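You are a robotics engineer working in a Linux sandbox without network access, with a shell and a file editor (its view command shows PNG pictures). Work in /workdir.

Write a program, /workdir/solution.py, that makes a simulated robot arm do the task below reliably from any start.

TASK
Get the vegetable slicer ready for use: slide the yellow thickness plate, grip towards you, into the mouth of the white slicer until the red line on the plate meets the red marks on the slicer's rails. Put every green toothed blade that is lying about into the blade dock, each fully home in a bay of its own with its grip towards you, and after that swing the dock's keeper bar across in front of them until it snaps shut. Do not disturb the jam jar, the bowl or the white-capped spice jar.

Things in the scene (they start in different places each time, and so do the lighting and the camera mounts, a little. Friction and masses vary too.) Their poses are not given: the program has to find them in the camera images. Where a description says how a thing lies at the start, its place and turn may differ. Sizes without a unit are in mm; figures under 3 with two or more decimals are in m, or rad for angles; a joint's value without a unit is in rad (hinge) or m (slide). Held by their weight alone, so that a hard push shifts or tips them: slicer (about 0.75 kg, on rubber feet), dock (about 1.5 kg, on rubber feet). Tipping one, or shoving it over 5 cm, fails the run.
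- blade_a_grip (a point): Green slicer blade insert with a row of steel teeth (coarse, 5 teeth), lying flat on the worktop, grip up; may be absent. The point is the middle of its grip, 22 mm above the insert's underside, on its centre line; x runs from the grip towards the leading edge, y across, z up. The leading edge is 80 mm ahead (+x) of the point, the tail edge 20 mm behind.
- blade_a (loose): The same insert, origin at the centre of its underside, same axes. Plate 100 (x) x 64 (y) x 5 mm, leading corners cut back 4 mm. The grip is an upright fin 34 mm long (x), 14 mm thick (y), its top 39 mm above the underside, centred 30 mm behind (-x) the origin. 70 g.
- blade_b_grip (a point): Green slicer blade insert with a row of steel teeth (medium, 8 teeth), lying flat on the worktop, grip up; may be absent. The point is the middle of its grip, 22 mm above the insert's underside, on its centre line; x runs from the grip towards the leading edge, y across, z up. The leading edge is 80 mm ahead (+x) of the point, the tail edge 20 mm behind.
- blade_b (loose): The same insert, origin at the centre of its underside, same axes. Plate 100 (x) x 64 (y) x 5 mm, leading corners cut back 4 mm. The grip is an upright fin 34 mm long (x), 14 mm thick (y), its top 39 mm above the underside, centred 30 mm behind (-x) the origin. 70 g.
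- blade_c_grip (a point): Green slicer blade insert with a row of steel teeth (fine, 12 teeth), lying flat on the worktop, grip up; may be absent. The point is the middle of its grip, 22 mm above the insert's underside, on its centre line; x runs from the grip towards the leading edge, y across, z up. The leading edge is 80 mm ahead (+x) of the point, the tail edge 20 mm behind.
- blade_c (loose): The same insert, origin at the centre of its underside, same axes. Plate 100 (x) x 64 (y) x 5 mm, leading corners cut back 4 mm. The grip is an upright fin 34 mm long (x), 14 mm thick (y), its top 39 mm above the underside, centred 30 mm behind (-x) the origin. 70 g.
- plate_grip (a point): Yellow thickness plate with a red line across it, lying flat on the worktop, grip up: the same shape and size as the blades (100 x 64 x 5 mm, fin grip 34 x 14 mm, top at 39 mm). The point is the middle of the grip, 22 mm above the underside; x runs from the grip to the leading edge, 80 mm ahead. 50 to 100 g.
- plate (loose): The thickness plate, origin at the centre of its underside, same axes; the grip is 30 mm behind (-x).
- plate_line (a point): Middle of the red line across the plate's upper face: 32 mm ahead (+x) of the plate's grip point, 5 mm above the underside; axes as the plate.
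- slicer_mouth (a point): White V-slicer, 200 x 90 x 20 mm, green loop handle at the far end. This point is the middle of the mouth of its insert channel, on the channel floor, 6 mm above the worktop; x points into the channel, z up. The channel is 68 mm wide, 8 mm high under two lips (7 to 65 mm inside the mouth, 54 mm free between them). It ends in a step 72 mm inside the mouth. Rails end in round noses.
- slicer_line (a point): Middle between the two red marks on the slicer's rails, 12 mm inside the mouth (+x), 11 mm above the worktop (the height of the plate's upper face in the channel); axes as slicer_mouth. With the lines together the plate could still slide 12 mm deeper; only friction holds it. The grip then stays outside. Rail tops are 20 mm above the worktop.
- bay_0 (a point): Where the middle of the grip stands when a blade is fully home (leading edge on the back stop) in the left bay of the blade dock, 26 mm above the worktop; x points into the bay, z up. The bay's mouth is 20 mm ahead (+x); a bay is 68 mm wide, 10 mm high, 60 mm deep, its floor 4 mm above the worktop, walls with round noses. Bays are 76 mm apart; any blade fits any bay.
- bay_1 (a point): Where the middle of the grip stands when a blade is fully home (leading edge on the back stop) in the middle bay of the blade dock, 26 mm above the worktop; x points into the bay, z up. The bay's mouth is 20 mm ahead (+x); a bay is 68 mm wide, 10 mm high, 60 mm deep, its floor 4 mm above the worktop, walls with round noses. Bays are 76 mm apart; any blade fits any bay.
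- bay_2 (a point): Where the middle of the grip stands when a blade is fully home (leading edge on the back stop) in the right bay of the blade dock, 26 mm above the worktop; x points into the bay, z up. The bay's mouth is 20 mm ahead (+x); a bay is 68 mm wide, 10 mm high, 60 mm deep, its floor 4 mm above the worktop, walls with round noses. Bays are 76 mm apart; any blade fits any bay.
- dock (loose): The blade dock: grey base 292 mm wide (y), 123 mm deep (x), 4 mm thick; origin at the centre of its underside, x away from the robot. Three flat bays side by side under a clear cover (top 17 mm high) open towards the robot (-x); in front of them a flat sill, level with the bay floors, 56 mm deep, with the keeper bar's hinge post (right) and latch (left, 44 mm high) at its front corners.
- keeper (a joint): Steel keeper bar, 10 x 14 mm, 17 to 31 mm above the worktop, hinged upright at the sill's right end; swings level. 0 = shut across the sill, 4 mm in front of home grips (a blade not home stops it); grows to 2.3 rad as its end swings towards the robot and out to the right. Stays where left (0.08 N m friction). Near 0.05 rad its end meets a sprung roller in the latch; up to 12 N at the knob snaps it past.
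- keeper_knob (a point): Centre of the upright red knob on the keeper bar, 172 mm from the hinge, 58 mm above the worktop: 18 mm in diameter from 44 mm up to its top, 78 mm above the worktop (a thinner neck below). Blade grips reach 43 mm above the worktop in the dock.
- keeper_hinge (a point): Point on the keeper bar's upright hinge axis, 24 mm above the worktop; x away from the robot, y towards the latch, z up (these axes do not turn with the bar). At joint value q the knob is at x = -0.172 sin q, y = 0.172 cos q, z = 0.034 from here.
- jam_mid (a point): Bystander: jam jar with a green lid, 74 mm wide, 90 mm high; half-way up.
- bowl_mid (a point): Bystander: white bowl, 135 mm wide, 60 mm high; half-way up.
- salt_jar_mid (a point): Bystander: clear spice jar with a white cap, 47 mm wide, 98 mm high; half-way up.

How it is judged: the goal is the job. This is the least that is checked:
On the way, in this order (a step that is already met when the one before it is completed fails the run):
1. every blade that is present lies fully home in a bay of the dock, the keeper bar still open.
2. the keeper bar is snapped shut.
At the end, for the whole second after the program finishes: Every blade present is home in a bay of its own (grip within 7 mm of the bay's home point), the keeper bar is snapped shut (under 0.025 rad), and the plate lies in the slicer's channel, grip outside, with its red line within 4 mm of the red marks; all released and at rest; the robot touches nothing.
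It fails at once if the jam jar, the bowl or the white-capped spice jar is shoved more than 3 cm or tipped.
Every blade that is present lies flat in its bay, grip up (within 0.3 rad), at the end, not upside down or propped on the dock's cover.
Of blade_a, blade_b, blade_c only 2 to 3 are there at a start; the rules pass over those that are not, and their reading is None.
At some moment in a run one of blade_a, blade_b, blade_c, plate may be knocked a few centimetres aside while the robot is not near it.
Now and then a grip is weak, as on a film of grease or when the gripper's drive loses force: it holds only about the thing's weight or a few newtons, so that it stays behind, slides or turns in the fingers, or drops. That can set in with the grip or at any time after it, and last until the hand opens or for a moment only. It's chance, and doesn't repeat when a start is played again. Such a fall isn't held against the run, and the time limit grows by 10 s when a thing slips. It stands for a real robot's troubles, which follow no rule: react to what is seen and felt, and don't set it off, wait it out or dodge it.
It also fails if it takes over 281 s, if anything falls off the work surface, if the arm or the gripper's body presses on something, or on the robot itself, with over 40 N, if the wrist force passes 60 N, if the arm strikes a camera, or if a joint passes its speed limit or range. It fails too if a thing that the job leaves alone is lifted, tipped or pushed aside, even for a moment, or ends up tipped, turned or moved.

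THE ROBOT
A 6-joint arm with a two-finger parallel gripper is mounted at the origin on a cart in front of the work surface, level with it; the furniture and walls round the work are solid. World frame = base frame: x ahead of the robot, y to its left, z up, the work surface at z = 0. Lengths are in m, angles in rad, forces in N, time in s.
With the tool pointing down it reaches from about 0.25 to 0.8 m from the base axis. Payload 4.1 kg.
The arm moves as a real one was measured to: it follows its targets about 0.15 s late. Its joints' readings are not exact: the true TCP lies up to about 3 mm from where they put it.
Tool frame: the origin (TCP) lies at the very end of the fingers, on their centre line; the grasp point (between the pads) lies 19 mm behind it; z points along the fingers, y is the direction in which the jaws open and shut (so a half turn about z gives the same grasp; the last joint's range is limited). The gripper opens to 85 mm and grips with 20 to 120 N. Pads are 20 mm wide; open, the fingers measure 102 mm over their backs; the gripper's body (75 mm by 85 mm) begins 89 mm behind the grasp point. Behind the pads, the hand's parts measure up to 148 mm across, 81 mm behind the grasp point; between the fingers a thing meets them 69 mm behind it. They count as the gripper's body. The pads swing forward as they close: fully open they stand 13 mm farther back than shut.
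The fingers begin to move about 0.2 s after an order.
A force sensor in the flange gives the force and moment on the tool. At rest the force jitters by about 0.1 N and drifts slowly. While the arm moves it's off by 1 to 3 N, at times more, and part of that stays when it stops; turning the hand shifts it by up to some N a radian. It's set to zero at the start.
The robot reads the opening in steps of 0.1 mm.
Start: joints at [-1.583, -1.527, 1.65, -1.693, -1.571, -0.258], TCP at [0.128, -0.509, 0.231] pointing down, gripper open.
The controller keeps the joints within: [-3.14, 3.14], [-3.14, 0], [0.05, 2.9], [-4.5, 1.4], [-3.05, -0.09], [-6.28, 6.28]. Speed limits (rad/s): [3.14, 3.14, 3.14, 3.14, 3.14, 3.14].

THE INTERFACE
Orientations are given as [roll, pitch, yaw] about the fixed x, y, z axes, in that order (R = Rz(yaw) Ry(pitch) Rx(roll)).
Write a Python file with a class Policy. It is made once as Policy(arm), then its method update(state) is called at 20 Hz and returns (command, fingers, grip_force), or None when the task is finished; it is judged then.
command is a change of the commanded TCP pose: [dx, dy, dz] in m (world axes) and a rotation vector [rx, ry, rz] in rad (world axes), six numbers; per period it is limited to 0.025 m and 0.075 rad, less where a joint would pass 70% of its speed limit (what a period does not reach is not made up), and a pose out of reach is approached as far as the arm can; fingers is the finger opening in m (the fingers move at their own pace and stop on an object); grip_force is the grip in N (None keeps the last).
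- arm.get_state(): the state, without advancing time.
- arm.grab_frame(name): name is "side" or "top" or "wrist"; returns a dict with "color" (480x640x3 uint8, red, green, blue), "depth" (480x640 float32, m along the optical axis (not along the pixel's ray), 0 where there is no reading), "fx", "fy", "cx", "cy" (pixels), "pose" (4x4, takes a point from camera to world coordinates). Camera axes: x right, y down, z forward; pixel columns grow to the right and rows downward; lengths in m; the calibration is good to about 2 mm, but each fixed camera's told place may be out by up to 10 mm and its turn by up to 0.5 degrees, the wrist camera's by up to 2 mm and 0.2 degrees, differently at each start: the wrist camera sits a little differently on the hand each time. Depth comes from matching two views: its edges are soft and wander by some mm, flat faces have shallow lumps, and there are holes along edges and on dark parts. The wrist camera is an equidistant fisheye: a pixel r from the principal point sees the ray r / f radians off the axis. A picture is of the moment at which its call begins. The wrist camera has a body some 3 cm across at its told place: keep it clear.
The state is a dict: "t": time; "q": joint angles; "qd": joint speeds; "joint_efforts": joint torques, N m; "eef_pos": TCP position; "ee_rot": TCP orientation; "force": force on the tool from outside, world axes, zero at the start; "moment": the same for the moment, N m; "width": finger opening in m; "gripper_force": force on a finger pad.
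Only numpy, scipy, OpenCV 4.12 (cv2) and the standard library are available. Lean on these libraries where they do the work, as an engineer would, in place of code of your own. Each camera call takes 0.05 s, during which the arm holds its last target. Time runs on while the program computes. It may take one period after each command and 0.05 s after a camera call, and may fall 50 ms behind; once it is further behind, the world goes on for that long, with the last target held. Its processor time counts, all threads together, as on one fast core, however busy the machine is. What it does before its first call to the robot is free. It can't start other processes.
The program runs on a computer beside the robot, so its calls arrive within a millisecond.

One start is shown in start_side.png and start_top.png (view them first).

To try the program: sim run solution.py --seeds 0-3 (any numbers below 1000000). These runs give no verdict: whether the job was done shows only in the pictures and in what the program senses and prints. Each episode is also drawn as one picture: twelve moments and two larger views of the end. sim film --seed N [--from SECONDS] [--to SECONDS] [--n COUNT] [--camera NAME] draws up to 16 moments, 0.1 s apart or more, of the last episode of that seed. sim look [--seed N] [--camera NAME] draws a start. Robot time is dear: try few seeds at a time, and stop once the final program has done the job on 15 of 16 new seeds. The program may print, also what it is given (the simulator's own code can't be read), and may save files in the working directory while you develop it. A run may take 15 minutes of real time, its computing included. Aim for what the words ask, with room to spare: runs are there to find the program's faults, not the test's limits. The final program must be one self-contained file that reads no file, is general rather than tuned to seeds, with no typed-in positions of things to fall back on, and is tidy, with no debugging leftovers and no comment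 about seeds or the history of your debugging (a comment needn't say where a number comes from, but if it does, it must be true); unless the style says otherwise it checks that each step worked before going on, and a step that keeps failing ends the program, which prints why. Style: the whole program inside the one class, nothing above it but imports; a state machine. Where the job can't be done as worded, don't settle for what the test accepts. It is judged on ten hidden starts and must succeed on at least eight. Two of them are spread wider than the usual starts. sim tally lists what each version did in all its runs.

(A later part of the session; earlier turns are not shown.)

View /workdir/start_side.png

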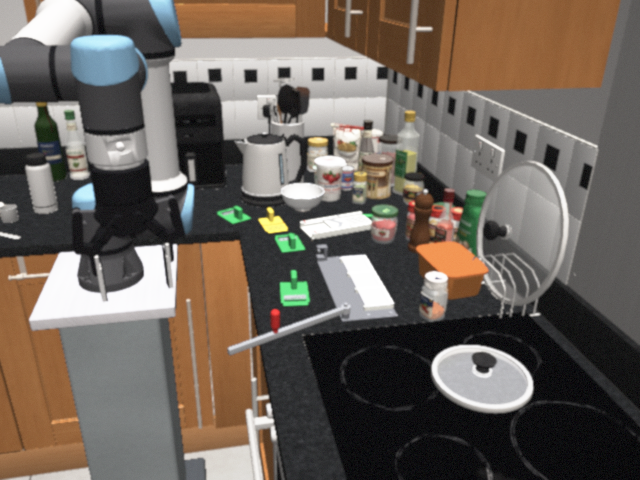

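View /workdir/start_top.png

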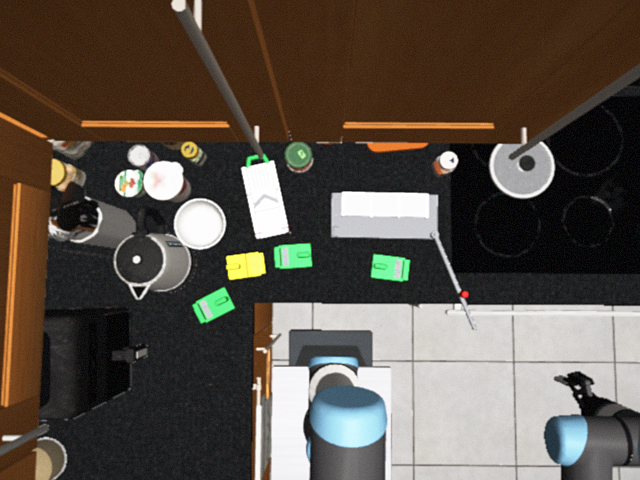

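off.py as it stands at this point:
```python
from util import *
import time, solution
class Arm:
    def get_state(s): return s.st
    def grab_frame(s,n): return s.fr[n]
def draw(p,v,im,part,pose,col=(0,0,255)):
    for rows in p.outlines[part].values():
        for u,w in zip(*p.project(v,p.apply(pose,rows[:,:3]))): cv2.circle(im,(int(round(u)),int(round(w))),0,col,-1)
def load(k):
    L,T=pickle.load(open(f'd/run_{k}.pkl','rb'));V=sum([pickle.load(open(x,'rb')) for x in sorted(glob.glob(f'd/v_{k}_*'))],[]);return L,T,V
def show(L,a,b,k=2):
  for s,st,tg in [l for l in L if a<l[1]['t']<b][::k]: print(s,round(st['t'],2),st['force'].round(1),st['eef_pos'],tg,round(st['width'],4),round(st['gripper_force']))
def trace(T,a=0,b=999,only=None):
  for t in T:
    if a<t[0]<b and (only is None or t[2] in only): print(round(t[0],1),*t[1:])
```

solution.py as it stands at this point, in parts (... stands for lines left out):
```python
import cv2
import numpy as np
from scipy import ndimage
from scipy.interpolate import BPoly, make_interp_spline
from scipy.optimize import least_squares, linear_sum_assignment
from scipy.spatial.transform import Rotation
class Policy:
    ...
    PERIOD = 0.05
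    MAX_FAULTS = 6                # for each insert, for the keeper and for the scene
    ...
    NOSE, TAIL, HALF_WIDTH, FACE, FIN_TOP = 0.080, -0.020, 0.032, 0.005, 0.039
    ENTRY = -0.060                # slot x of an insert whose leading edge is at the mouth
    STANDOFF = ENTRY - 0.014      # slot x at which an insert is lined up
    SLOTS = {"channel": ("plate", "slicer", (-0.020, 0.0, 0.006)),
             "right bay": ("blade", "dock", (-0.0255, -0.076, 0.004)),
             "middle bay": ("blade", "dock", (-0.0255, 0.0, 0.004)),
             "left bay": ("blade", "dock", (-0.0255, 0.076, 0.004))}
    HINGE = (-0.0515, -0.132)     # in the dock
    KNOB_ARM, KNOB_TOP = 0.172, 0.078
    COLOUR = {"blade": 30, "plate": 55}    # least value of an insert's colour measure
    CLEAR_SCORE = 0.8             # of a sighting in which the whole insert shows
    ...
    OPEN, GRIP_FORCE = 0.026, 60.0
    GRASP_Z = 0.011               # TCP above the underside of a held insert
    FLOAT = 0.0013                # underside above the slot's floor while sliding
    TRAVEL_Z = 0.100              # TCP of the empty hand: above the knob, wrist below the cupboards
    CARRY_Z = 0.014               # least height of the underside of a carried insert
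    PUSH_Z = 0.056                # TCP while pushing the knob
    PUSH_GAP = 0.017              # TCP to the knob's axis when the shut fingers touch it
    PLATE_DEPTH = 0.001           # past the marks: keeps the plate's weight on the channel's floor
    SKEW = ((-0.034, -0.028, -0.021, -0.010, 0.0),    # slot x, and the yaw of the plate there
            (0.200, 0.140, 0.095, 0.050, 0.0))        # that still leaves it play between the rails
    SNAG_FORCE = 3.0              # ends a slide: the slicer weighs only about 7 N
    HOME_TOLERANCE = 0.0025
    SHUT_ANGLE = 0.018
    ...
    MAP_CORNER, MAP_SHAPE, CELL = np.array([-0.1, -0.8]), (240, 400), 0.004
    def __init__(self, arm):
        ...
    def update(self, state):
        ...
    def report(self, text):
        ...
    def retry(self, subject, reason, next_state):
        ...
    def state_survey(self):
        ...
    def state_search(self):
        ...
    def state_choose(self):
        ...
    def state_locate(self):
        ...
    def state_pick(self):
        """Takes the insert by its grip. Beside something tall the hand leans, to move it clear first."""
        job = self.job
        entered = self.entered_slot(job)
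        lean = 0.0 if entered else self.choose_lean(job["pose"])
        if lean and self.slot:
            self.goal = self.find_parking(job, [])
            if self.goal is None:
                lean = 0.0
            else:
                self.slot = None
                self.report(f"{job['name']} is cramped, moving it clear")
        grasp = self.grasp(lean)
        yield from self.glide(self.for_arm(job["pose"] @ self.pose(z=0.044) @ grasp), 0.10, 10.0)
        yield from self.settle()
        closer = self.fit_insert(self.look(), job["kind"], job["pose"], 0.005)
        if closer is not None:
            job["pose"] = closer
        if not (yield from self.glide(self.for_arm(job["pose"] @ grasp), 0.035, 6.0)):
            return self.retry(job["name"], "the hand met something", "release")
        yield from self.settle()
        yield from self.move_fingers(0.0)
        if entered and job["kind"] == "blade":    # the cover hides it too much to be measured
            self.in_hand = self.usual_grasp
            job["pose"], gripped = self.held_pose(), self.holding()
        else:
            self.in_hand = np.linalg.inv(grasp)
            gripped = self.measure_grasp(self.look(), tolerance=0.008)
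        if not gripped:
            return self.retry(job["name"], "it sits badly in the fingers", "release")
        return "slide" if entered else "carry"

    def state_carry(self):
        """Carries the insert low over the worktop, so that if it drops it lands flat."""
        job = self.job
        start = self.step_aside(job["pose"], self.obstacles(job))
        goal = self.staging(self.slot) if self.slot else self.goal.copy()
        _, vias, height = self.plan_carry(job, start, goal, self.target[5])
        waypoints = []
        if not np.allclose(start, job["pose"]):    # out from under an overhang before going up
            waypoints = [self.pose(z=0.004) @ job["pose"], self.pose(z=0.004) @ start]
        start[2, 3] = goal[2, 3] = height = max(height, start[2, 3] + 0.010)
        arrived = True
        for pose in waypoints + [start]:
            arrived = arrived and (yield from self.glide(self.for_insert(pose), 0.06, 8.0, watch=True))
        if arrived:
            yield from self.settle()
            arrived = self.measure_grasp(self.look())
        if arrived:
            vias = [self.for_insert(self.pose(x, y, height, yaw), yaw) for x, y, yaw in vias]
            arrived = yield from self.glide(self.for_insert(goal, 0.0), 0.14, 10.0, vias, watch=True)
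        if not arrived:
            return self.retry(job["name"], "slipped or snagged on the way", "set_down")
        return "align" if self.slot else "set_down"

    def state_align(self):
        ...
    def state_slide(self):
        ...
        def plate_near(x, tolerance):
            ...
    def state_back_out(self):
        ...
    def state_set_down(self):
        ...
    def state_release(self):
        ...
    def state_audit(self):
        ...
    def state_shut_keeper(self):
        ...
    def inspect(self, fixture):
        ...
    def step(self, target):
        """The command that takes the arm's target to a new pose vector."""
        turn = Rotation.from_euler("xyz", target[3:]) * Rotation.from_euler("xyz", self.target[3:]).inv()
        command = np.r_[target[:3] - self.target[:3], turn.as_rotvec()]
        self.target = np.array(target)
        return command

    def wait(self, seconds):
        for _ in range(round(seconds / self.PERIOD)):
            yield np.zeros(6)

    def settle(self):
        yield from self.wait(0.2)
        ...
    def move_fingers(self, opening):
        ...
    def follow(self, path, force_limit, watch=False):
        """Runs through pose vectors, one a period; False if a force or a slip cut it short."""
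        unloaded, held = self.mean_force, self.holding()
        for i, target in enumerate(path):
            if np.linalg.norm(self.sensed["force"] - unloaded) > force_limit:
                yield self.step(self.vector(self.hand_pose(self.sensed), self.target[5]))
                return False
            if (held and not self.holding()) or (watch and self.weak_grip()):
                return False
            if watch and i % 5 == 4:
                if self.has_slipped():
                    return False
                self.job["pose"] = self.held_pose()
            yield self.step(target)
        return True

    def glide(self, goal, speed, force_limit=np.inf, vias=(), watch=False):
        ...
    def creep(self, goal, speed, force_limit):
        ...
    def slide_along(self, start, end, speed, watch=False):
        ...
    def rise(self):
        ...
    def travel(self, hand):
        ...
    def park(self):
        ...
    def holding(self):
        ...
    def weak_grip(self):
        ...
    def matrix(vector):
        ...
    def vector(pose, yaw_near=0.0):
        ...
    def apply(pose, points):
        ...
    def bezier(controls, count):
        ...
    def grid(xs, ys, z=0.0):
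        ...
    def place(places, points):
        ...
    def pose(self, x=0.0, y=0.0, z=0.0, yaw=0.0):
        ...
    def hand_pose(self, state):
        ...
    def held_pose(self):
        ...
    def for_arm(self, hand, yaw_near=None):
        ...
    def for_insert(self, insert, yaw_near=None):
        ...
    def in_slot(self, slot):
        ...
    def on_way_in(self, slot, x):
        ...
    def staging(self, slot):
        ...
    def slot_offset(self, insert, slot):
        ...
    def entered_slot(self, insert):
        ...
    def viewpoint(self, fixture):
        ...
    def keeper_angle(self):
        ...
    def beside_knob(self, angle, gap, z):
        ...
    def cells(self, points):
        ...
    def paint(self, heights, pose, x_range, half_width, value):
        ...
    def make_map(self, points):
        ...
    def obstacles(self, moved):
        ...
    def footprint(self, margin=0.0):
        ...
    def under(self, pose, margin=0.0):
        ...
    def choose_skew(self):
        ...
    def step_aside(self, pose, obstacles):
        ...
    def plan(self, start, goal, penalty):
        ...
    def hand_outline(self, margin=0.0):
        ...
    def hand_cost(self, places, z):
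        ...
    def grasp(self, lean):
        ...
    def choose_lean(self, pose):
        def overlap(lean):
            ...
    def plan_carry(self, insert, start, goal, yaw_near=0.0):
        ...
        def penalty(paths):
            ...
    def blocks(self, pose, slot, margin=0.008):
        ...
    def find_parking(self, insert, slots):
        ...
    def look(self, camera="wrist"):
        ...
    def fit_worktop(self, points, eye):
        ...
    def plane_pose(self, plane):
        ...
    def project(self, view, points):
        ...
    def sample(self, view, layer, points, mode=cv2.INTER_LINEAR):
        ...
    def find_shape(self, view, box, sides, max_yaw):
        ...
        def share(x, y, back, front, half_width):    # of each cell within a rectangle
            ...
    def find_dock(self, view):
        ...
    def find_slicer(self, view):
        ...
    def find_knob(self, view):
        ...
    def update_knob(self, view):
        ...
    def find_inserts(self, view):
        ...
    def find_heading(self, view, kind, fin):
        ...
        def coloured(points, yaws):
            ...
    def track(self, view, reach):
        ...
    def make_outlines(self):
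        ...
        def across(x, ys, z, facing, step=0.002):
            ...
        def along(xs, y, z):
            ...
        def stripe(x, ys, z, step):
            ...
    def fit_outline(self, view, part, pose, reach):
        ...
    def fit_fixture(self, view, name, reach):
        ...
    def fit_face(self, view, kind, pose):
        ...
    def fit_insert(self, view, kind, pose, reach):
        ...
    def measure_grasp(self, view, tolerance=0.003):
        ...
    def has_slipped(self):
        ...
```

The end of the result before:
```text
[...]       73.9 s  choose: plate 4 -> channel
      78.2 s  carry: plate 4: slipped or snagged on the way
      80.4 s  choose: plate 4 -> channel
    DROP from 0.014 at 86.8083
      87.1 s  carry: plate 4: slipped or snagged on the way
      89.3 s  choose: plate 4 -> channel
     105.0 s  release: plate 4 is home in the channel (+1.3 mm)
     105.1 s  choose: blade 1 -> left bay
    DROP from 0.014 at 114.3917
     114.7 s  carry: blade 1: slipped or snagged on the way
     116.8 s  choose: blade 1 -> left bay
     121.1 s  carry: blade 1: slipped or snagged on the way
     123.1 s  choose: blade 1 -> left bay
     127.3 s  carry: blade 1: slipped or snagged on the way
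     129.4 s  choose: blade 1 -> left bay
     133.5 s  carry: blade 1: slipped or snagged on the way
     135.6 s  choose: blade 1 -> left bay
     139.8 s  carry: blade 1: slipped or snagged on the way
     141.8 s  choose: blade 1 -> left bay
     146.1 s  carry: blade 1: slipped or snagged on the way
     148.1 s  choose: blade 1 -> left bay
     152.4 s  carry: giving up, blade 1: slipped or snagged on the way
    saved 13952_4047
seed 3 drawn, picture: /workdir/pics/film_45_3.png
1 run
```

```bash
cd /workdir; python3 -c "
from off import *
L,T,V=load('13952_4047');trace(T,52,90);trace(T,117,153);show(L,56.5,59,2);show(L,119.5,122,2);show(L,126,127.6,2)
ims=[v[3]['color'][...,::-1] for v in V if 55<v[2]['t']<61 and v[1]=='wrist'][:3]
ims+=[v[3]['color'][...,::-1] for v in V if 118<v[2]['t']<124 and v[1]=='wrist'][:3]
cv2.imwrite('pics/a.png',np.vstack([np.hstack(ims[3*r:3*r+3]) for r in range(2)]))
L,T,V=load('14000_3924');trace(T,9,50);show(L,10.5,12,3);show(L,30.5,33,3)"
```

View /workdir/pics/a.png

```text
57.7 pick grasp True [-0.     -0.0012 -0.0114 -0.0009  0.0013  0.0065] [-0.1641 -0.1789 -0.0059 -0.0003  0.0007 -1.65  ]
57.7 carry height 0.014 0.34454492712183904 0
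64.4 pick grasp True [ 0.0001 -0.0012 -0.0115 -0.0025  0.0014  0.0054] [-0.1652 -0.1789 -0.006  -0.0006 -0.0003 -1.6447]
64.4 carry height 0.014 0.3414737883945091 0
70.8 pick grasp True [ 0.     -0.0012 -0.0115 -0.0002 -0.0006  0.0044] [-0.1665 -0.1788 -0.006   0.0013 -0.     -1.6395]
70.8 carry height 0.014 0.34065721939703975 0
77.9 pick grasp True [ 0.     -0.0012 -0.0115 -0.0002 -0.001   0.0049] [-0.1677 -0.1788 -0.006   0.0012  0.     -1.6325]
77.9 carry height 0.014 0.34103414325145615 0
84.3 pick grasp True [-0.     -0.0012 -0.0115 -0.0011  0.0002  0.0057] [-0.169  -0.1787 -0.006   0.0001 -0.0015 -1.6253]
84.3 carry height 0.014 0.34188531963836105 0
85.3 carry grasp True [-0.     -0.0012 -0.0115  0.0005  0.0009  0.0073] [-0.169  -0.1786  0.0078  0.0017 -0.0007 -1.6237]
120.8 pick grasp True [ 0.0001 -0.0012 -0.0114 -0.0023  0.0032  0.0058] [-0.1545  0.1115 -0.0039 -0.0005  0.0023 -0.9561]
120.8 carry height 0.014 0.2191752026333626 0
127.0 pick grasp True [ 0.0001 -0.0012 -0.0114 -0.0012  0.0021  0.0057] [-0.1553  0.1108 -0.004  -0.0003  0.0008 -0.9495]
127.0 carry height 0.014 0.2182060351796848 0
133.5 pick grasp True [ 0.     -0.0012 -0.0111 -0.0028  0.001   0.0015] [-0.1565  0.1101 -0.004  -0.002   0.0008 -0.9467]
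133.5 carry height 0.014 0.21775182870812704 0
139.5 pick grasp True [ 0.0001 -0.0011 -0.0114 -0.0005  0.002   0.0052] [-0.1571  0.1094 -0.004  -0.0016  0.0009 -0.9428]
139.5 carry height 0.014 0.21693671338671042 0
145.8 pick grasp True [ 0.     -0.0012 -0.0114 -0.0002  0.0025  0.0058] [-0.1581  0.1086 -0.004   0.0017  0.0007 -0.9353]
145.8 carry height 0.014 0.21621696383958836 0
152.1 pick grasp True [ 0.0001 -0.0013 -0.0114 -0.0038 -0.0005  0.0061] [-0.159   0.1078 -0.004  -0.0005 -0.0014 -0.9287]
152.1 carry height 0.014 0.21547473754771115 0
pick 56.52 [-0.  0.  0.] [0.4301 0.0366 0.0261] [ 0.4301  0.0366  0.0183  0.0005 -0.002  -1.5122] 0.0259 0
pick 56.62 [-0.   0.2  0.3] [0.4302 0.0366 0.0219] [ 0.4301  0.0366  0.0157  0.0004 -0.0019 -1.5123] 0.0259 0
pick 56.73 [ 0.4 -0.3  0. ] [0.4301 0.0366 0.0184] [ 0.4301  0.0366  0.0142  0.0004 -0.0019 -1.5124] 0.0259 0
pick 56.83 [ 0.2 -0.2  0. ] [0.4301 0.0366 0.016 ] [ 0.4301  0.0366  0.0141  0.0004 -0.0019 -1.5124] 0.0259 0
pick 56.92 [ 0.3 -0.2  0.1] [0.4301 0.0366 0.0146] [ 0.4301  0.0366  0.0141  0.0004 -0.0019 -1.5124] 0.0259 0
pick 57.02 [ 0.2 -0.5  0.3] [0.4301 0.0366 0.0142] [ 0.4301  0.0366  0.0141  0.0004 -0.0019 -1.5124] 0.0259 0
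pick 57.12 [ 0.4 -0.4  0.3] [0.4301 0.0366 0.0141] [ 0.4301  0.0366  0.0141  0.0004 -0.0019 -1.5124] 0.0259 0
pick 57.23 [ 0.6 -0.5  0.6] [0.4301 0.0366 0.0141] [ 0.4301  0.0366  0.0141  0.0004 -0.0019 -1.5124] 0.0259 0
pick 57.33 [ 0.1 -0.4  0.3] [0.4301 0.0366 0.0141] [ 0.4301  0.0366  0.0141  0.0004 -0.0019 -1.5124] 0.02 0
pick 57.42 [-0.5 -0.   6.3] [0.4305 0.0365 0.0144] [ 0.4301  0.0366  0.0141  0.0004 -0.0019 -1.5124] 0.0106 61
pick 57.52 [-0.4  0.1  6.7] [0.4305 0.0366 0.0144] [ 0.4301  0.0366  0.0141  0.0004 -0.0019 -1.5124] 0.0106 61
pick 57.62 [-0.5 -0.1  6.9] [0.4304 0.0365 0.0144] [ 0.4301  0.0366  0.0141  0.0004 -0.0019 -1.5124] 0.0106 61
carry 57.77 [-0.2  0.1  6.6] [0.4305 0.0366 0.0144] [ 0.4302  0.0366  0.0159  0.0005 -0.002  -1.5124] 0.0106 61
carry 57.88 [ 0.4 -0.4 -1.1] [0.4301 0.0366 0.0146] [ 0.4303  0.0366  0.02    0.0008 -0.002  -1.5124] 0.0106 60
carry 58.02 [-0.2 -0.4 -1.5] [0.4302 0.0366 0.0181] [ 0.4302  0.0366  0.0181  0.0005 -0.0019 -1.5124] 0.0106 60
set_down 58.12 [ 0.2 -0.6 -0.6] [0.4304 0.0366 0.0199] [ 0.4302  0.0366  0.0181  0.0005 -0.0019 -1.5124] 0.0106 60
set_down 58.23 [ 0.   0.1 -1. ] [0.4301 0.0366 0.0187] [ 0.4302  0.0366  0.0181  0.0005 -0.0019 -1.5124] 0.0106 60
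set_down 58.33 [ 0.4 -0.  -0.9] [0.4301 0.0366 0.0182] [ 0.4302  0.0366  0.0181  0.0005 -0.0019 -1.5124] 0.0106 60
set_down 58.42 [-0.  -0.1 -1. ] [0.4301 0.0366 0.0181] [ 0.4302  0.0366  0.017   0.0005 -0.0019 -1.5124] 0.0106 60
set_down 58.52 [ 0.2  0.1 -0.9] [0.4301 0.0366 0.0177] [ 0.4302  0.0366  0.0159  0.0005 -0.0019 -1.5124] 0.0106 60
set_down 58.62 [ 0.2 -0.4 -0.8] [0.4301 0.0366 0.0168] [ 0.4302  0.0366  0.0148  0.0005 -0.0019 -1.5124] 0.0106 60
release 58.73 [-0.1 -0.3 -1.3] [0.4301 0.0366 0.0158] [ 0.4302  0.0366  0.0143  0.0005 -0.0019 -1.5124] 0.0106 60
release 58.83 [ 0.2  0.1 -1. ] [0.4301 0.0366 0.0148] [ 0.4302  0.0366  0.0143  0.0005 -0.0019 -1.5124] 0.0106 60
release 58.92 [-1.4  0.3  3. ] [0.4301 0.0366 0.0144] [ 0.4302  0.0366  0.0143  0.0005 -0.0019 -1.5124] 0.0106 60
pick 119.54 [-0.5  0.4 -0.2] [0.3885 0.083  0.0307] [ 0.3885  0.0831  0.0218 -0.0003 -0.0016 -0.9657] 0.0259 0
pick 119.64 [-0.3  0.4  0.4] [0.3885 0.083  0.026 ] [ 0.3885  0.0831  0.0182 -0.0002 -0.0014 -0.9657] 0.0259 0
pick 119.74 [-0.1  0.5 -0.5] [0.3885 0.083  0.0218] [ 0.3885  0.0831  0.0156 -0.0002 -0.0013 -0.9657] 0.0259 0
pick 119.84 [-0.   0.2 -0. ] [0.3885 0.0831 0.0183] [ 0.3885  0.0831  0.0141 -0.0002 -0.0013 -0.9657] 0.0259 0
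pick 119.94 [-0.1  0.5 -0.2] [0.3884 0.0831 0.0159] [ 0.3885  0.0831  0.0139 -0.0002 -0.0013 -0.9657] 0.0259 0
pick 120.04 [-0.6  0.3  0. ] [0.3884 0.0831 0.0145] [ 0.3885  0.0831  0.0139 -0.0002 -0.0013 -0.9657] 0.0259 0
pick 120.14 [-0.5  0.5  0.1] [0.3885 0.0831 0.0141] [ 0.3885  0.0831  0.0139 -0.0002 -0.0013 -0.9657] 0.0259 0
pick 120.24 [-0.8  0.2 -0.1] [0.3885 0.0831 0.014 ] [ 0.3885  0.0831  0.0139 -0.0002 -0.0013 -0.9657] 0.0259 0
pick 120.34 [-0.6  0.7 -0. ] [0.3885 0.0831 0.014 ] [ 0.3885  0.0831  0.0139 -0.0002 -0.0013 -0.9657] 0.0259 0
pick 120.44 [-0.6  0.4 -0.2] [0.3885 0.0831 0.0139] [ 0.3885  0.0831  0.0139 -0.0002 -0.0013 -0.9657] 0.02 0
pick 120.54 [-1.7  1.   6.6] [0.3888 0.0831 0.0143] [ 0.3885  0.0831  0.0139 -0.0002 -0.0013 -0.9657] 0.0106 60
pick 120.64 [-1.6  1.2  7.4] [0.3889 0.0831 0.0143] [ 0.3885  0.0831  0.0139 -0.0002 -0.0013 -0.9657] 0.0106 60
pick 120.74 [-1.7  1.4  7.3] [0.3888 0.0831 0.0143] [ 0.3885  0.0831  0.0139 -0.0002 -0.0013 -0.9657] 0.0106 60
carry 120.96 [-1.3  1.4  6.7] [0.3888 0.0831 0.0143] [ 0.3886  0.0831  0.0157 -0.0001 -0.0013 -0.9657] 0.0106 60
carry 121.06 [-0.5  0.7 -1.2] [0.3885 0.0831 0.0145] [ 0.3885  0.0831  0.0145 -0.0002 -0.0012 -0.9657] 0.0106 60
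set_down 121.16 [-0.6  0.7 -0.6] [0.3886 0.0831 0.0157] [ 0.3885  0.0831  0.0145 -0.0002 -0.0012 -0.9657] 0.0106 60
set_down 121.26 [-0.4  0.7 -1. ] [0.3885 0.0831 0.0149] [ 0.3885  0.0831  0.0145 -0.0002 -0.0012 -0.9657] 0.0106 60
set_down 121.36 [-0.6  0.8 -1. ] [0.3884 0.0831 0.0146] [ 0.3885  0.0831  0.0141 -0.0002 -0.0012 -0.9657] 0.0106 60
release 121.46 [-0.4  0.4 -0.9] [0.3884 0.0831 0.0144] [ 0.3885  0.0831  0.0141 -0.0002 -0.0012 -0.9657] 0.0106 60
release 121.56 [-2.1  1.   4.7] [0.3885 0.0831 0.0143] [ 0.3885  0.0831  0.0141 -0.0002 -0.0012 -0.9657] 0.0106 60
release 121.66 [-0.4  0.7 -0.2] [0.3885 0.0831 0.0142] [ 0.3885  0.0831  0.0141 -0.0002 -0.0012 -0.9657] 0.0165 0
release 121.76 [-0.3  0.5 -0. ] [0.3885 0.0831 0.0141] [ 0.3885  0.0831  0.0141 -0.0002 -0.0012 -0.9657] 0.0259 0
release 121.86 [-0.5  0.8 -0.1] [0.3885 0.0831 0.0141] [ 0.3885  0.0831  0.0141 -0.0002 -0.0012 -0.9657] 0.0259 0
release 121.96 [-0.5  0.6 -0.2] [0.3885 0.0831 0.0141] [ 0.3885  0.0831  0.0141 -0.0002 -0.0012 -0.9657] 0.0259 0
pick 126.02 [-0.   0.1 -0.2] [0.3877 0.0823 0.0199] [ 0.3876  0.0824  0.0146 -0.0013 -0.0019 -0.9591] 0.0259 0
pick 126.12 [-0.8  0.7 -0.2] [0.3876 0.0824 0.0169] [ 0.3876  0.0824  0.0139 -0.0013 -0.002  -0.9591] 0.0259 0
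pick 126.22 [-0.1  0.2  0. ] [0.3876 0.0824 0.015 ] [ 0.3876  0.0824  0.0139 -0.0013 -0.002  -0.9591] 0.0259 0
pick 126.32 [-0.2 -0.1  0.4] [0.3876 0.0824 0.0142] [ 0.3876  0.0824  0.0139 -0.0013 -0.002  -0.9591] 0.0259 0
pick 126.42 [-0.2  0.   0.4] [0.3876 0.0824 0.0139] [ 0.3876  0.0824  0.0139 -0.0013 -0.002  -0.9591] 0.0259 0
pick 126.52 [-0.2  0.1  0.6] [0.3876 0.0824 0.0139] [ 0.3876  0.0824  0.0139 -0.0013 -0.002  -0.9591] 0.0259 0
pick 126.62 [-0.3  0.1  0.3] [0.3876 0.0824 0.0139] [ 0.3876  0.0824  0.0139 -0.0013 -0.002  -0.9591] 0.0259 0
pick 126.72 [-4.9  1.5 19.5] [0.3877 0.0824 0.0139] [ 0.3876  0.0824  0.0139 -0.0013 -0.002  -0.9591] 0.0128 21
pick 126.82 [-1.3  0.7  7.7] [0.3879 0.0824 0.0142] [ 0.3876  0.0824  0.0139 -0.0013 -0.002  -0.9591] 0.0106 60
pick 126.92 [-1.3  0.8  7.7] [0.388  0.0824 0.0142] [ 0.3876  0.0824  0.0139 -0.0013 -0.002  -0.9591] 0.0106 60
carry 127.02 [-1.5  0.7  7.6] [0.3879 0.0824 0.0142] [ 0.3876  0.0824  0.0144 -0.0013 -0.002  -0.9591] 0.0106 60
carry 127.23 [0.7 0.3 1.3] [0.3879 0.0824 0.0142] [ 0.3877  0.0824  0.0176 -0.0011 -0.0021 -0.9591] 0.0106 60
set_down 127.33 [-0.6  0.9 -0.5] [0.3875 0.0824 0.0152] [ 0.3876  0.0824  0.0144 -0.0013 -0.002  -0.9591] 0.0106 60
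set_down 127.43 [-0.3  0.3 -1. ] [0.3877 0.0824 0.0152] [ 0.3876  0.0824  0.0144 -0.0013 -0.002  -0.9591] 0.0106 60
set_down 127.53 [ 0.1  0.4 -1.2] [0.3876 0.0824 0.0146] [ 0.3876  0.0824  0.0144 -0.0013 -0.002  -0.9591] 0.0106 60
11.7 pick grasp True [ 0.      0.0002 -0.0111  0.0007  0.0008  0.0019] None
11.7 carry height 0.014 0.06516024852683303 0
18.3 pick grasp True [ 0.0001  0.0002 -0.0114 -0.0018 -0.0005  0.0015] None
18.3 carry height 0.014 0.06146534231989088 0
19.2 carry grasp True [ 0.0001  0.0002 -0.0114 -0.0001 -0.0005  0.0009] None
31.3 pick grasp True [-0.0002  0.0001 -0.0115 -0.0016 -0.0013  0.0018] [-0.2291 -0.2264 -0.0059 -0.0005  0.0005 -1.8559]
31.3 carry height 0.053 1.5851364433928392 0
44.7 pick grasp True [ 0.0002  0.0003 -0.0114 -0.0007 -0.0012  0.0016] None
44.7 carry height 0.014 0.04408639789002336 0
45.6 carry grasp True [ 0.0002  0.0003 -0.0115  0.0026 -0.0028  0.0005] None
pick 10.52 [ 3.6 -1.6  0. ] [0.5067 0.0737 0.0182] [0.5067 0.0737 0.013  0.0002 0.0076 1.6159] 0.0259 0
pick 10.67 [ 3.2 -1.5  0.1] [0.5067 0.0737 0.0141] [0.5067 0.0737 0.0123 0.0001 0.0076 1.6159] 0.0259 0
pick 10.82 [ 3.8 -1.5  0.9] [0.5067 0.0737 0.0126] [0.5067 0.0737 0.0123 0.0001 0.0076 1.6159] 0.0259 0
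pick 10.97 [ 3.6 -1.2  0.9] [0.5067 0.0737 0.0123] [0.5067 0.0737 0.0123 0.0001 0.0076 1.6159] 0.0259 0
pick 11.12 [ 3.3 -1.5  0.9] [0.5067 0.0737 0.0123] [0.5067 0.0737 0.0123 0.0001 0.0076 1.6159] 0.0259 0
pick 11.27 [ 3.2 -1.4  4.4] [0.507  0.0737 0.0126] [0.5067 0.0737 0.0123 0.0001 0.0076 1.6159] 0.0107 61
pick 11.42 [ 3.3 -1.3  4.6] [0.507  0.0737 0.0126] [0.5067 0.0737 0.0123 0.0001 0.0076 1.6159] 0.0107 61
pick 11.57 [ 4.  -1.5  0.6] [0.5067 0.0737 0.0123] [0.5067 0.0737 0.0123 0.0001 0.0076 1.6159] 0.0139 2
set_down 11.72 [ 3.5 -1.4  0.6] [0.5067 0.0737 0.0123] [0.5067 0.0737 0.0123 0.0001 0.0076 1.6159] 0.0139 2
set_down 11.97 [ 3.7 -1.3  0.6] [0.5068 0.0737 0.0123] [0.5067 0.0737 0.0123 0.0001 0.0076 1.6159] 0.0139 2
pick 30.52 [0.1 0.5 0.1] [ 0.4286 -0.107   0.0132] [ 0.4287 -0.107   0.0121  0.0005  0.0002 -1.5624] 0.0259 0
pick 30.68 [-0.2  0.3  0.5] [ 0.4286 -0.107   0.0123] [ 0.4287 -0.107   0.0121  0.0005  0.0002 -1.5624] 0.0259 0
pick 30.82 [-0.4  0.3  0.4] [ 0.4287 -0.1071  0.0121] [ 0.4287 -0.107   0.0121  0.0005  0.0002 -1.5624] 0.0259 0
pick 30.98 [-0.5  0.4  0.5] [ 0.4287 -0.1071  0.0121] [ 0.4287 -0.107   0.0121  0.0005  0.0002 -1.5624] 0.02 0
pick 31.12 [-0.4  1.1  5.8] [ 0.4289 -0.1072  0.0124] [ 0.4287 -0.107   0.0121  0.0005  0.0002 -1.5624] 0.0107 60
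pick 31.27 [-0.7  0.8  5.8] [ 0.429  -0.1072  0.0124] [ 0.4287 -0.107   0.0121  0.0005  0.0002 -1.5624] 0.0107 60
carry 31.48 [0.2 0.1 1.1] [ 0.4289 -0.1072  0.0125] [ 0.4287 -0.107   0.0161  0.0006  0.0001 -1.5624] 0.0107 60
carry 31.68 [ 0.3  0.7 -1.3] [ 0.4287 -0.107   0.0166] [ 0.4287 -0.1071  0.0259  0.0007  0.     -1.5624] 0.0107 60
carry 31.82 [-0.1  0.3 -1.8] [ 0.4286 -0.107   0.0235] [ 0.4288 -0.1071  0.0387  0.0009 -0.0001 -1.5624] 0.0107 60
carry 32.02 [ 0.7  0.3 -2.3] [ 0.4288 -0.1071  0.0372] [ 0.4288 -0.1071  0.0372  0.0007 -0.     -1.5624] 0.0107 60
set_down 32.17 [-0.3 -0.3 -1.2] [ 0.429  -0.1072  0.0403] [ 0.4288 -0.1071  0.0372  0.0007 -0.     -1.5624] 0.0107 60
set_down 32.33 [-0.  -0.  -0.7] [ 0.4287 -0.107   0.0375] [ 0.4288 -0.1071  0.0372  0.0007 -0.     -1.5624] 0.0107 60
set_down 32.48 [-0.4  0.3 -0.8] [ 0.4287 -0.107   0.0371] [ 0.4288 -0.1071  0.036   0.0007 -0.     -1.5624] 0.0107 60
set_down 32.62 [-0.5  0.1 -0.6] [ 0.4288 -0.107   0.0363] [ 0.4288 -0.1071  0.0342  0.0007 -0.     -1.5624] 0.0107 60
set_down 32.77 [-0.5  0.5 -0.4] [ 0.4288 -0.107   0.0346] [ 0.4288 -0.1071  0.0324  0.0007 -0.     -1.5624] 0.0107 60
set_down 32.92 [-0.1  0.3 -0.1] [ 0.4287 -0.107   0.0329] [ 0.4288 -0.1071  0.0306  0.0007 -0.     -1.5624] 0.0107 60
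```

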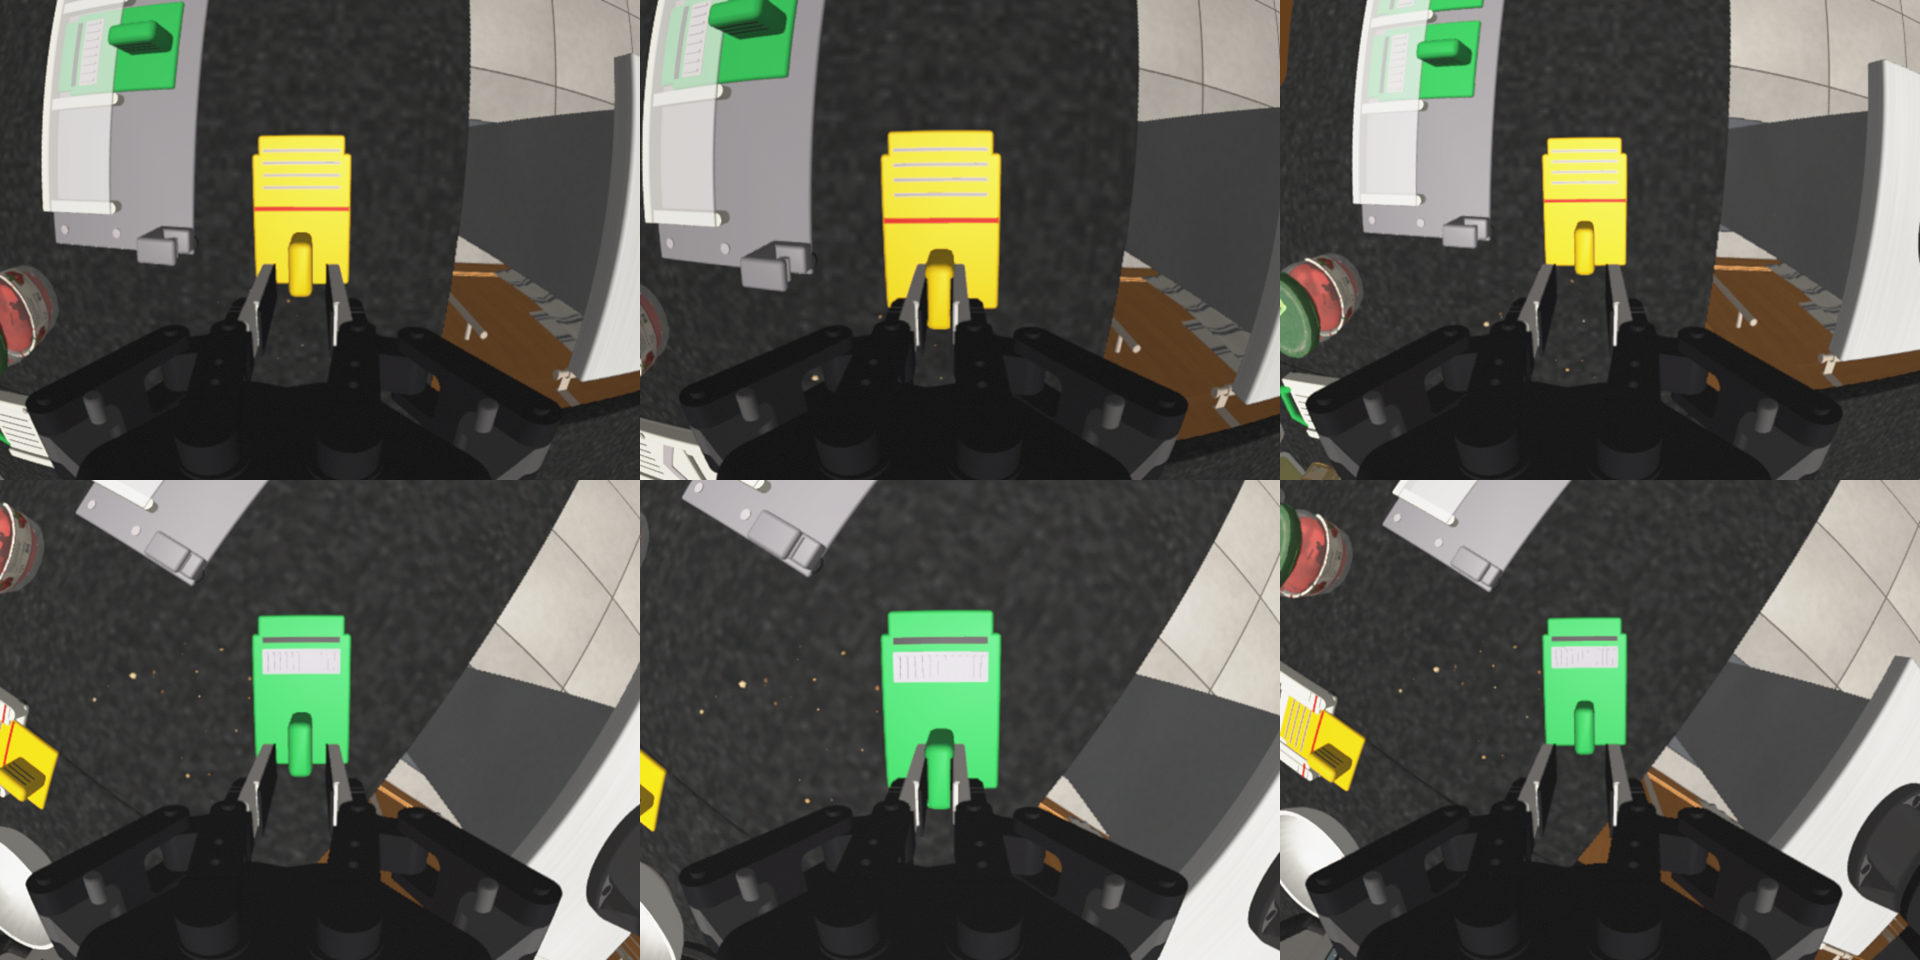

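```bash
cd /workdir; python3 -c "
from off import *
L,T,V=load('14000_3924');a=Arm();a.st=L[0][1];p=solution.Policy(a)
p.fixtures={n:p.matrix([t for t in T if t[2]==n][0][4]) for n in('dock','slicer')}
for s,c,a.st,f in V:
  if 21<a.st['t']<42:
    a.fr={c:f};v=p.look(c)
    print(s,c,round(a.st['t'],1),[(p.vector(P)[[0,1,5]].round(3),round(sc,2)) for k,P,sc in p.find_inserts(v) if k=='blade' and P[0,3]>0.4])
print(p.vector(p.on_way_in('channel',-0.074)))
"
```

```text
release wrist 23.0 [(array([0.446, 0.067, 1.618]), np.float64(0.98))]
choose top 23.1 []
locate wrist 28.2 []
pick wrist 29.1 []
pick wrist 31.3 []
release wrist 36.1 []
choose top 36.2 [(array([0.492, 0.06 , 1.698]), np.float64(0.98))]
locate wrist 41.6 [(array([0.493, 0.06 , 1.778]), np.float64(0.99))]
[0.5115 0.1547 0.0073 0.     0.     0.2953]
```

```bash
cd /workdir; python3 - <<'E'
s=open('solution.py').read()
def rep(a,b):
    global s
    assert s.count(a)==1,a
    s=s.replace(a,b)
rep('''        yield from self.move_fingers(0.0)
''','''        yield from self.move_fingers(0.0)
        yield self.give_way(rise=0.0003)    # the closing pads press the insert down
        yield from self.wait(0.4)
''')
rep('''                yield self.step(self.vector(self.hand_pose(self.sensed), self.target[5]))
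''','''                yield self.give_way()
''')
rep('''    def wait(self, seconds):''','''    def give_way(self, rise=0.0):
        """The command that takes the load off: the target goes to where the hand is."""
        return self.step(self.vector(self.pose(z=rise) @ self.hand_pose(self.sensed), self.target[5]))

    def wait(self, seconds):''')
rep("self.glide(self.for_insert(pose), 0.06, 8.0, watch=True))","self.glide(self.for_insert(pose), 0.05, 10.0, watch=True))")
open('solution.py','w').write(s)
E
rm -f d/v_* ; awk 'length>110' solution.py; sim run solution.py --seeds 200-207
```

```text
seed 200: ran (85.48 s, 1.48 s of it while the program computed)
  peaks (forces smoothed over 0.04 s; joint_speed as a share of its limit): {'wrist_N': 12.49, 'joint_speed': 0.56}
  printed:
       5.4 s  survey: found blade 1, blade 2, plate 3
       5.5 s  choose: blade 2 -> right bay
      25.8 s  release: blade 2 is home in the right bay (+0.2 mm)
      25.9 s  choose: blade 1 -> middle bay
      45.0 s  release: blade 1 is home in the middle bay (+0.1 mm)
      45.1 s  choose: plate 3 -> channel
      65.1 s  release: plate 3 is home in the channel (+1.4 mm)
      66.9 s  audit: blades home, keeper at 1.711 rad
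      82.4 s  audit: blades home, keeper at -0.005 rad
      84.1 s  audit: plate on its marks, blades home, keeper shut
seed 201: ran (86.66 s, 1.76 s of it while the program computed)
  peaks (forces smoothed over 0.04 s; joint_speed as a share of its limit): {'wrist_N': 12.93, 'joint_speed': 0.36}
  printed:
       5.3 s  survey: found blade 1, blade 2, plate 3
       5.4 s  choose: plate 3 -> channel
      26.7 s  release: plate 3 is home in the channel (+1.2 mm)
      26.8 s  choose: blade 1 -> right bay
      46.0 s  release: blade 1 is home in the right bay (-1.1 mm)
      46.1 s  choose: blade 2 -> middle bay
      66.4 s  release: blade 2 is home in the middle bay (-0.7 mm)
      67.2 s  audit: blades home, keeper at 2.010 rad
      83.5 s  audit: blades home, keeper at -0.003 rad
      85.3 s  audit: plate on its marks, blades home, keeper shut
seed 202: ran (87.33 s, 1.52 s of it while the program computed)
  peaks (forces smoothed over 0.04 s; joint_speed as a share of its limit): {'wrist_N': 11.73, 'joint_speed': 0.37}
  printed:
       5.5 s  survey: found blade 1, blade 2, plate 3
       5.5 s  choose: blade 1 -> left bay
      25.3 s  release: blade 1 is home in the left bay (+0.4 mm)
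      25.4 s  choose: plate 3 -> channel
      46.2 s  release: plate 3 is home in the channel (+1.4 mm)
      46.3 s  choose: blade 2 -> right bay
      67.3 s  release: blade 2 is home in the right bay (+0.4 mm)
      68.1 s  audit: blades home, keeper at 1.782 rad
      84.1 s  audit: blades home, keeper at -0.003 rad
      86.0 s  audit: plate on its marks, blades home, keeper shut
seed 203: ran (107.76 s, 2.26 s of it while the program computed)
  peaks (forces smoothed over 0.04 s; joint_speed as a share of its limit): {'wrist_N': 12.5, 'joint_speed': 0.56}
  printed:
       5.4 s  survey: found blade 1, blade 2, plate 3
       5.5 s  choose: plate 3 -> channel
      13.0 s  carry: plate 3: slipped or snagged on the way
      15.1 s  choose: plate 3 -> channel
      34.0 s  release: plate 3 is home in the channel (+1.5 mm)
      34.1 s  choose: blade 2 -> right bay
      53.9 s  release: blade 2 is home in the right bay (+0.2 mm)
      54.0 s  choose: blade 1 -> middle bay
      74.0 s  release: blade 1 is home in the middle bay (-0.2 mm)
      74.7 s  audit: blades home, keeper at 1.965 rad
      91.0 s  audit: blades home, keeper at -0.003 rad
      92.8 s  audit: plate 3: no longer home
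     102.7 s  release: plate 3 is home in the channel (+1.4 mm)
     104.6 s  audit: blades home, keeper at -0.001 rad
     106.4 s  audit: plate on its marks, blades home, keeper shut
seed 204: ran (109.62 s, 2.02 s of it while the program computed)
  peaks (forces smoothed over 0.04 s; joint_speed as a share of its limit): {'wrist_N': 14.41, 'joint_speed': 0.43}
  printed:
       5.2 s  survey: found blade 1, blade 2, blade 3, plate 4
       5.3 s  choose: blade 2 -> right bay
      25.6 s  release: blade 2 is home in the right bay (-1.1 mm)
      25.7 s  choose: blade 1 -> middle bay
      48.9 s  release: blade 1 is home in the middle bay (-1.2 mm)
      49.0 s  choose: plate 4 -> channel
      68.9 s  release: plate 4 is home in the channel (+1.2 mm)
      69.0 s  choose: blade 3 -> left bay
      89.1 s  release: blade 3 is home in the left bay (-1.4 mm)
      89.9 s  audit: blades home, keeper at 2.042 rad
     106.5 s  audit: blades home, keeper at -0.004 rad
     108.3 s  audit: plate on its marks, blades home, keeper shut
seed 205: ran (95.01 s, 1.91 s of it while the program computed)
  peaks (forces smoothed over 0.04 s; joint_speed as a share of its limit): {'wrist_N': 13.05, 'joint_speed': 0.53}
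  printed:
       5.3 s  survey: found blade 1, blade 2, plate 3
       5.4 s  choose: blade 1 -> right bay
      15.8 s  carry: blade 1: slipped or snagged on the way
      18.5 s  choose: blade 1 -> right bay
      34.5 s  release: blade 1 is home in the right bay (+0.3 mm)
      34.6 s  choose: blade 2 -> middle bay
      54.3 s  release: blade 2 is home in the middle bay (-0.1 mm)
      54.4 s  choose: plate 3 -> channel
      74.2 s  release: plate 3 is home in the channel (+1.0 mm)
      76.2 s  audit: blades home, keeper at 1.829 rad
      91.8 s  audit: blades home, keeper at -0.004 rad
      93.7 s  audit: plate on its marks, blades home, keeper shut
seed 206: ran (109.47 s, 2.22 s of it while the program computed)
  peaks (forces smoothed over 0.04 s; joint_speed as a share of its limit): {'wrist_N': 12.21, 'joint_speed': 0.56}
  printed:
       5.4 s  survey: found blade 1, blade 2, plate 3
       5.5 s  choose: plate 3 -> channel
      12.6 s  carry: plate 3: slipped or snagged on the way
      14.6 s  choose: plate 3 -> channel
      32.9 s  release: plate 3 is home in the channel (+1.4 mm)
      33.0 s  choose: blade 1 -> right bay
      52.8 s  release: blade 1 is home in the right bay (+0.2 mm)
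      52.9 s  choose: blade 2 -> middle bay
      73.5 s  release: blade 2 is home in the middle bay (+0.1 mm)
      73.6 s  choose: blade 1 -> right bay
      89.7 s  release: blade 1 is home in the right bay (+0.2 mm)
      90.5 s  audit: blades home, keeper at 1.920 rad
     106.3 s  audit: blades home, keeper at 0.001 rad
     108.1 s  audit: plate on its marks, blades home, keeper shut
seed 207: ran (94.79 s, 1.74 s of it while the program computed)
  peaks (forces smoothed over 0.04 s; joint_speed as a share of its limit): {'wrist_N': 13.12, 'joint_speed': 0.5}
  printed:
       5.2 s  survey: found blade 1, blade 2, plate 3
       5.2 s  choose: blade 2 -> right bay
      26.4 s  release: blade 2 is home in the right bay (+0.1 mm)
      26.5 s  choose: plate 3 -> channel
      33.5 s  carry: plate 3: slipped or snagged on the way
      36.3 s  choose: plate 3 -> channel
      54.3 s  release: plate 3 is home in the channel (+1.5 mm)
      54.4 s  choose: blade 1 -> middle bay
      75.0 s  release: blade 1 is home in the middle bay (+0.2 mm)
      75.7 s  audit: blades home, keeper at 1.941 rad
      91.5 s  audit: blades home, keeper at -0.002 rad
      93.4 s  audit: plate on its marks, blades home, keeper shut
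seed 200 drawn, picture: /workdir/pics/film_53_200.png
seed 201 drawn, picture: /workdir/pics/film_53_201.png
seed 202 drawn, picture: /workdir/pics/film_53_202.png
seed 203 drawn, picture: /workdir/pics/film_53_203.png
seed 204 drawn, picture: /workdir/pics/film_53_204.png
seed 205 drawn, picture: /workdir/pics/film_53_205.png
seed 206 drawn, picture: /workdir/pics/film_53_206.png
seed 207 drawn, picture: /workdir/pics/film_53_207.png
8 run
```

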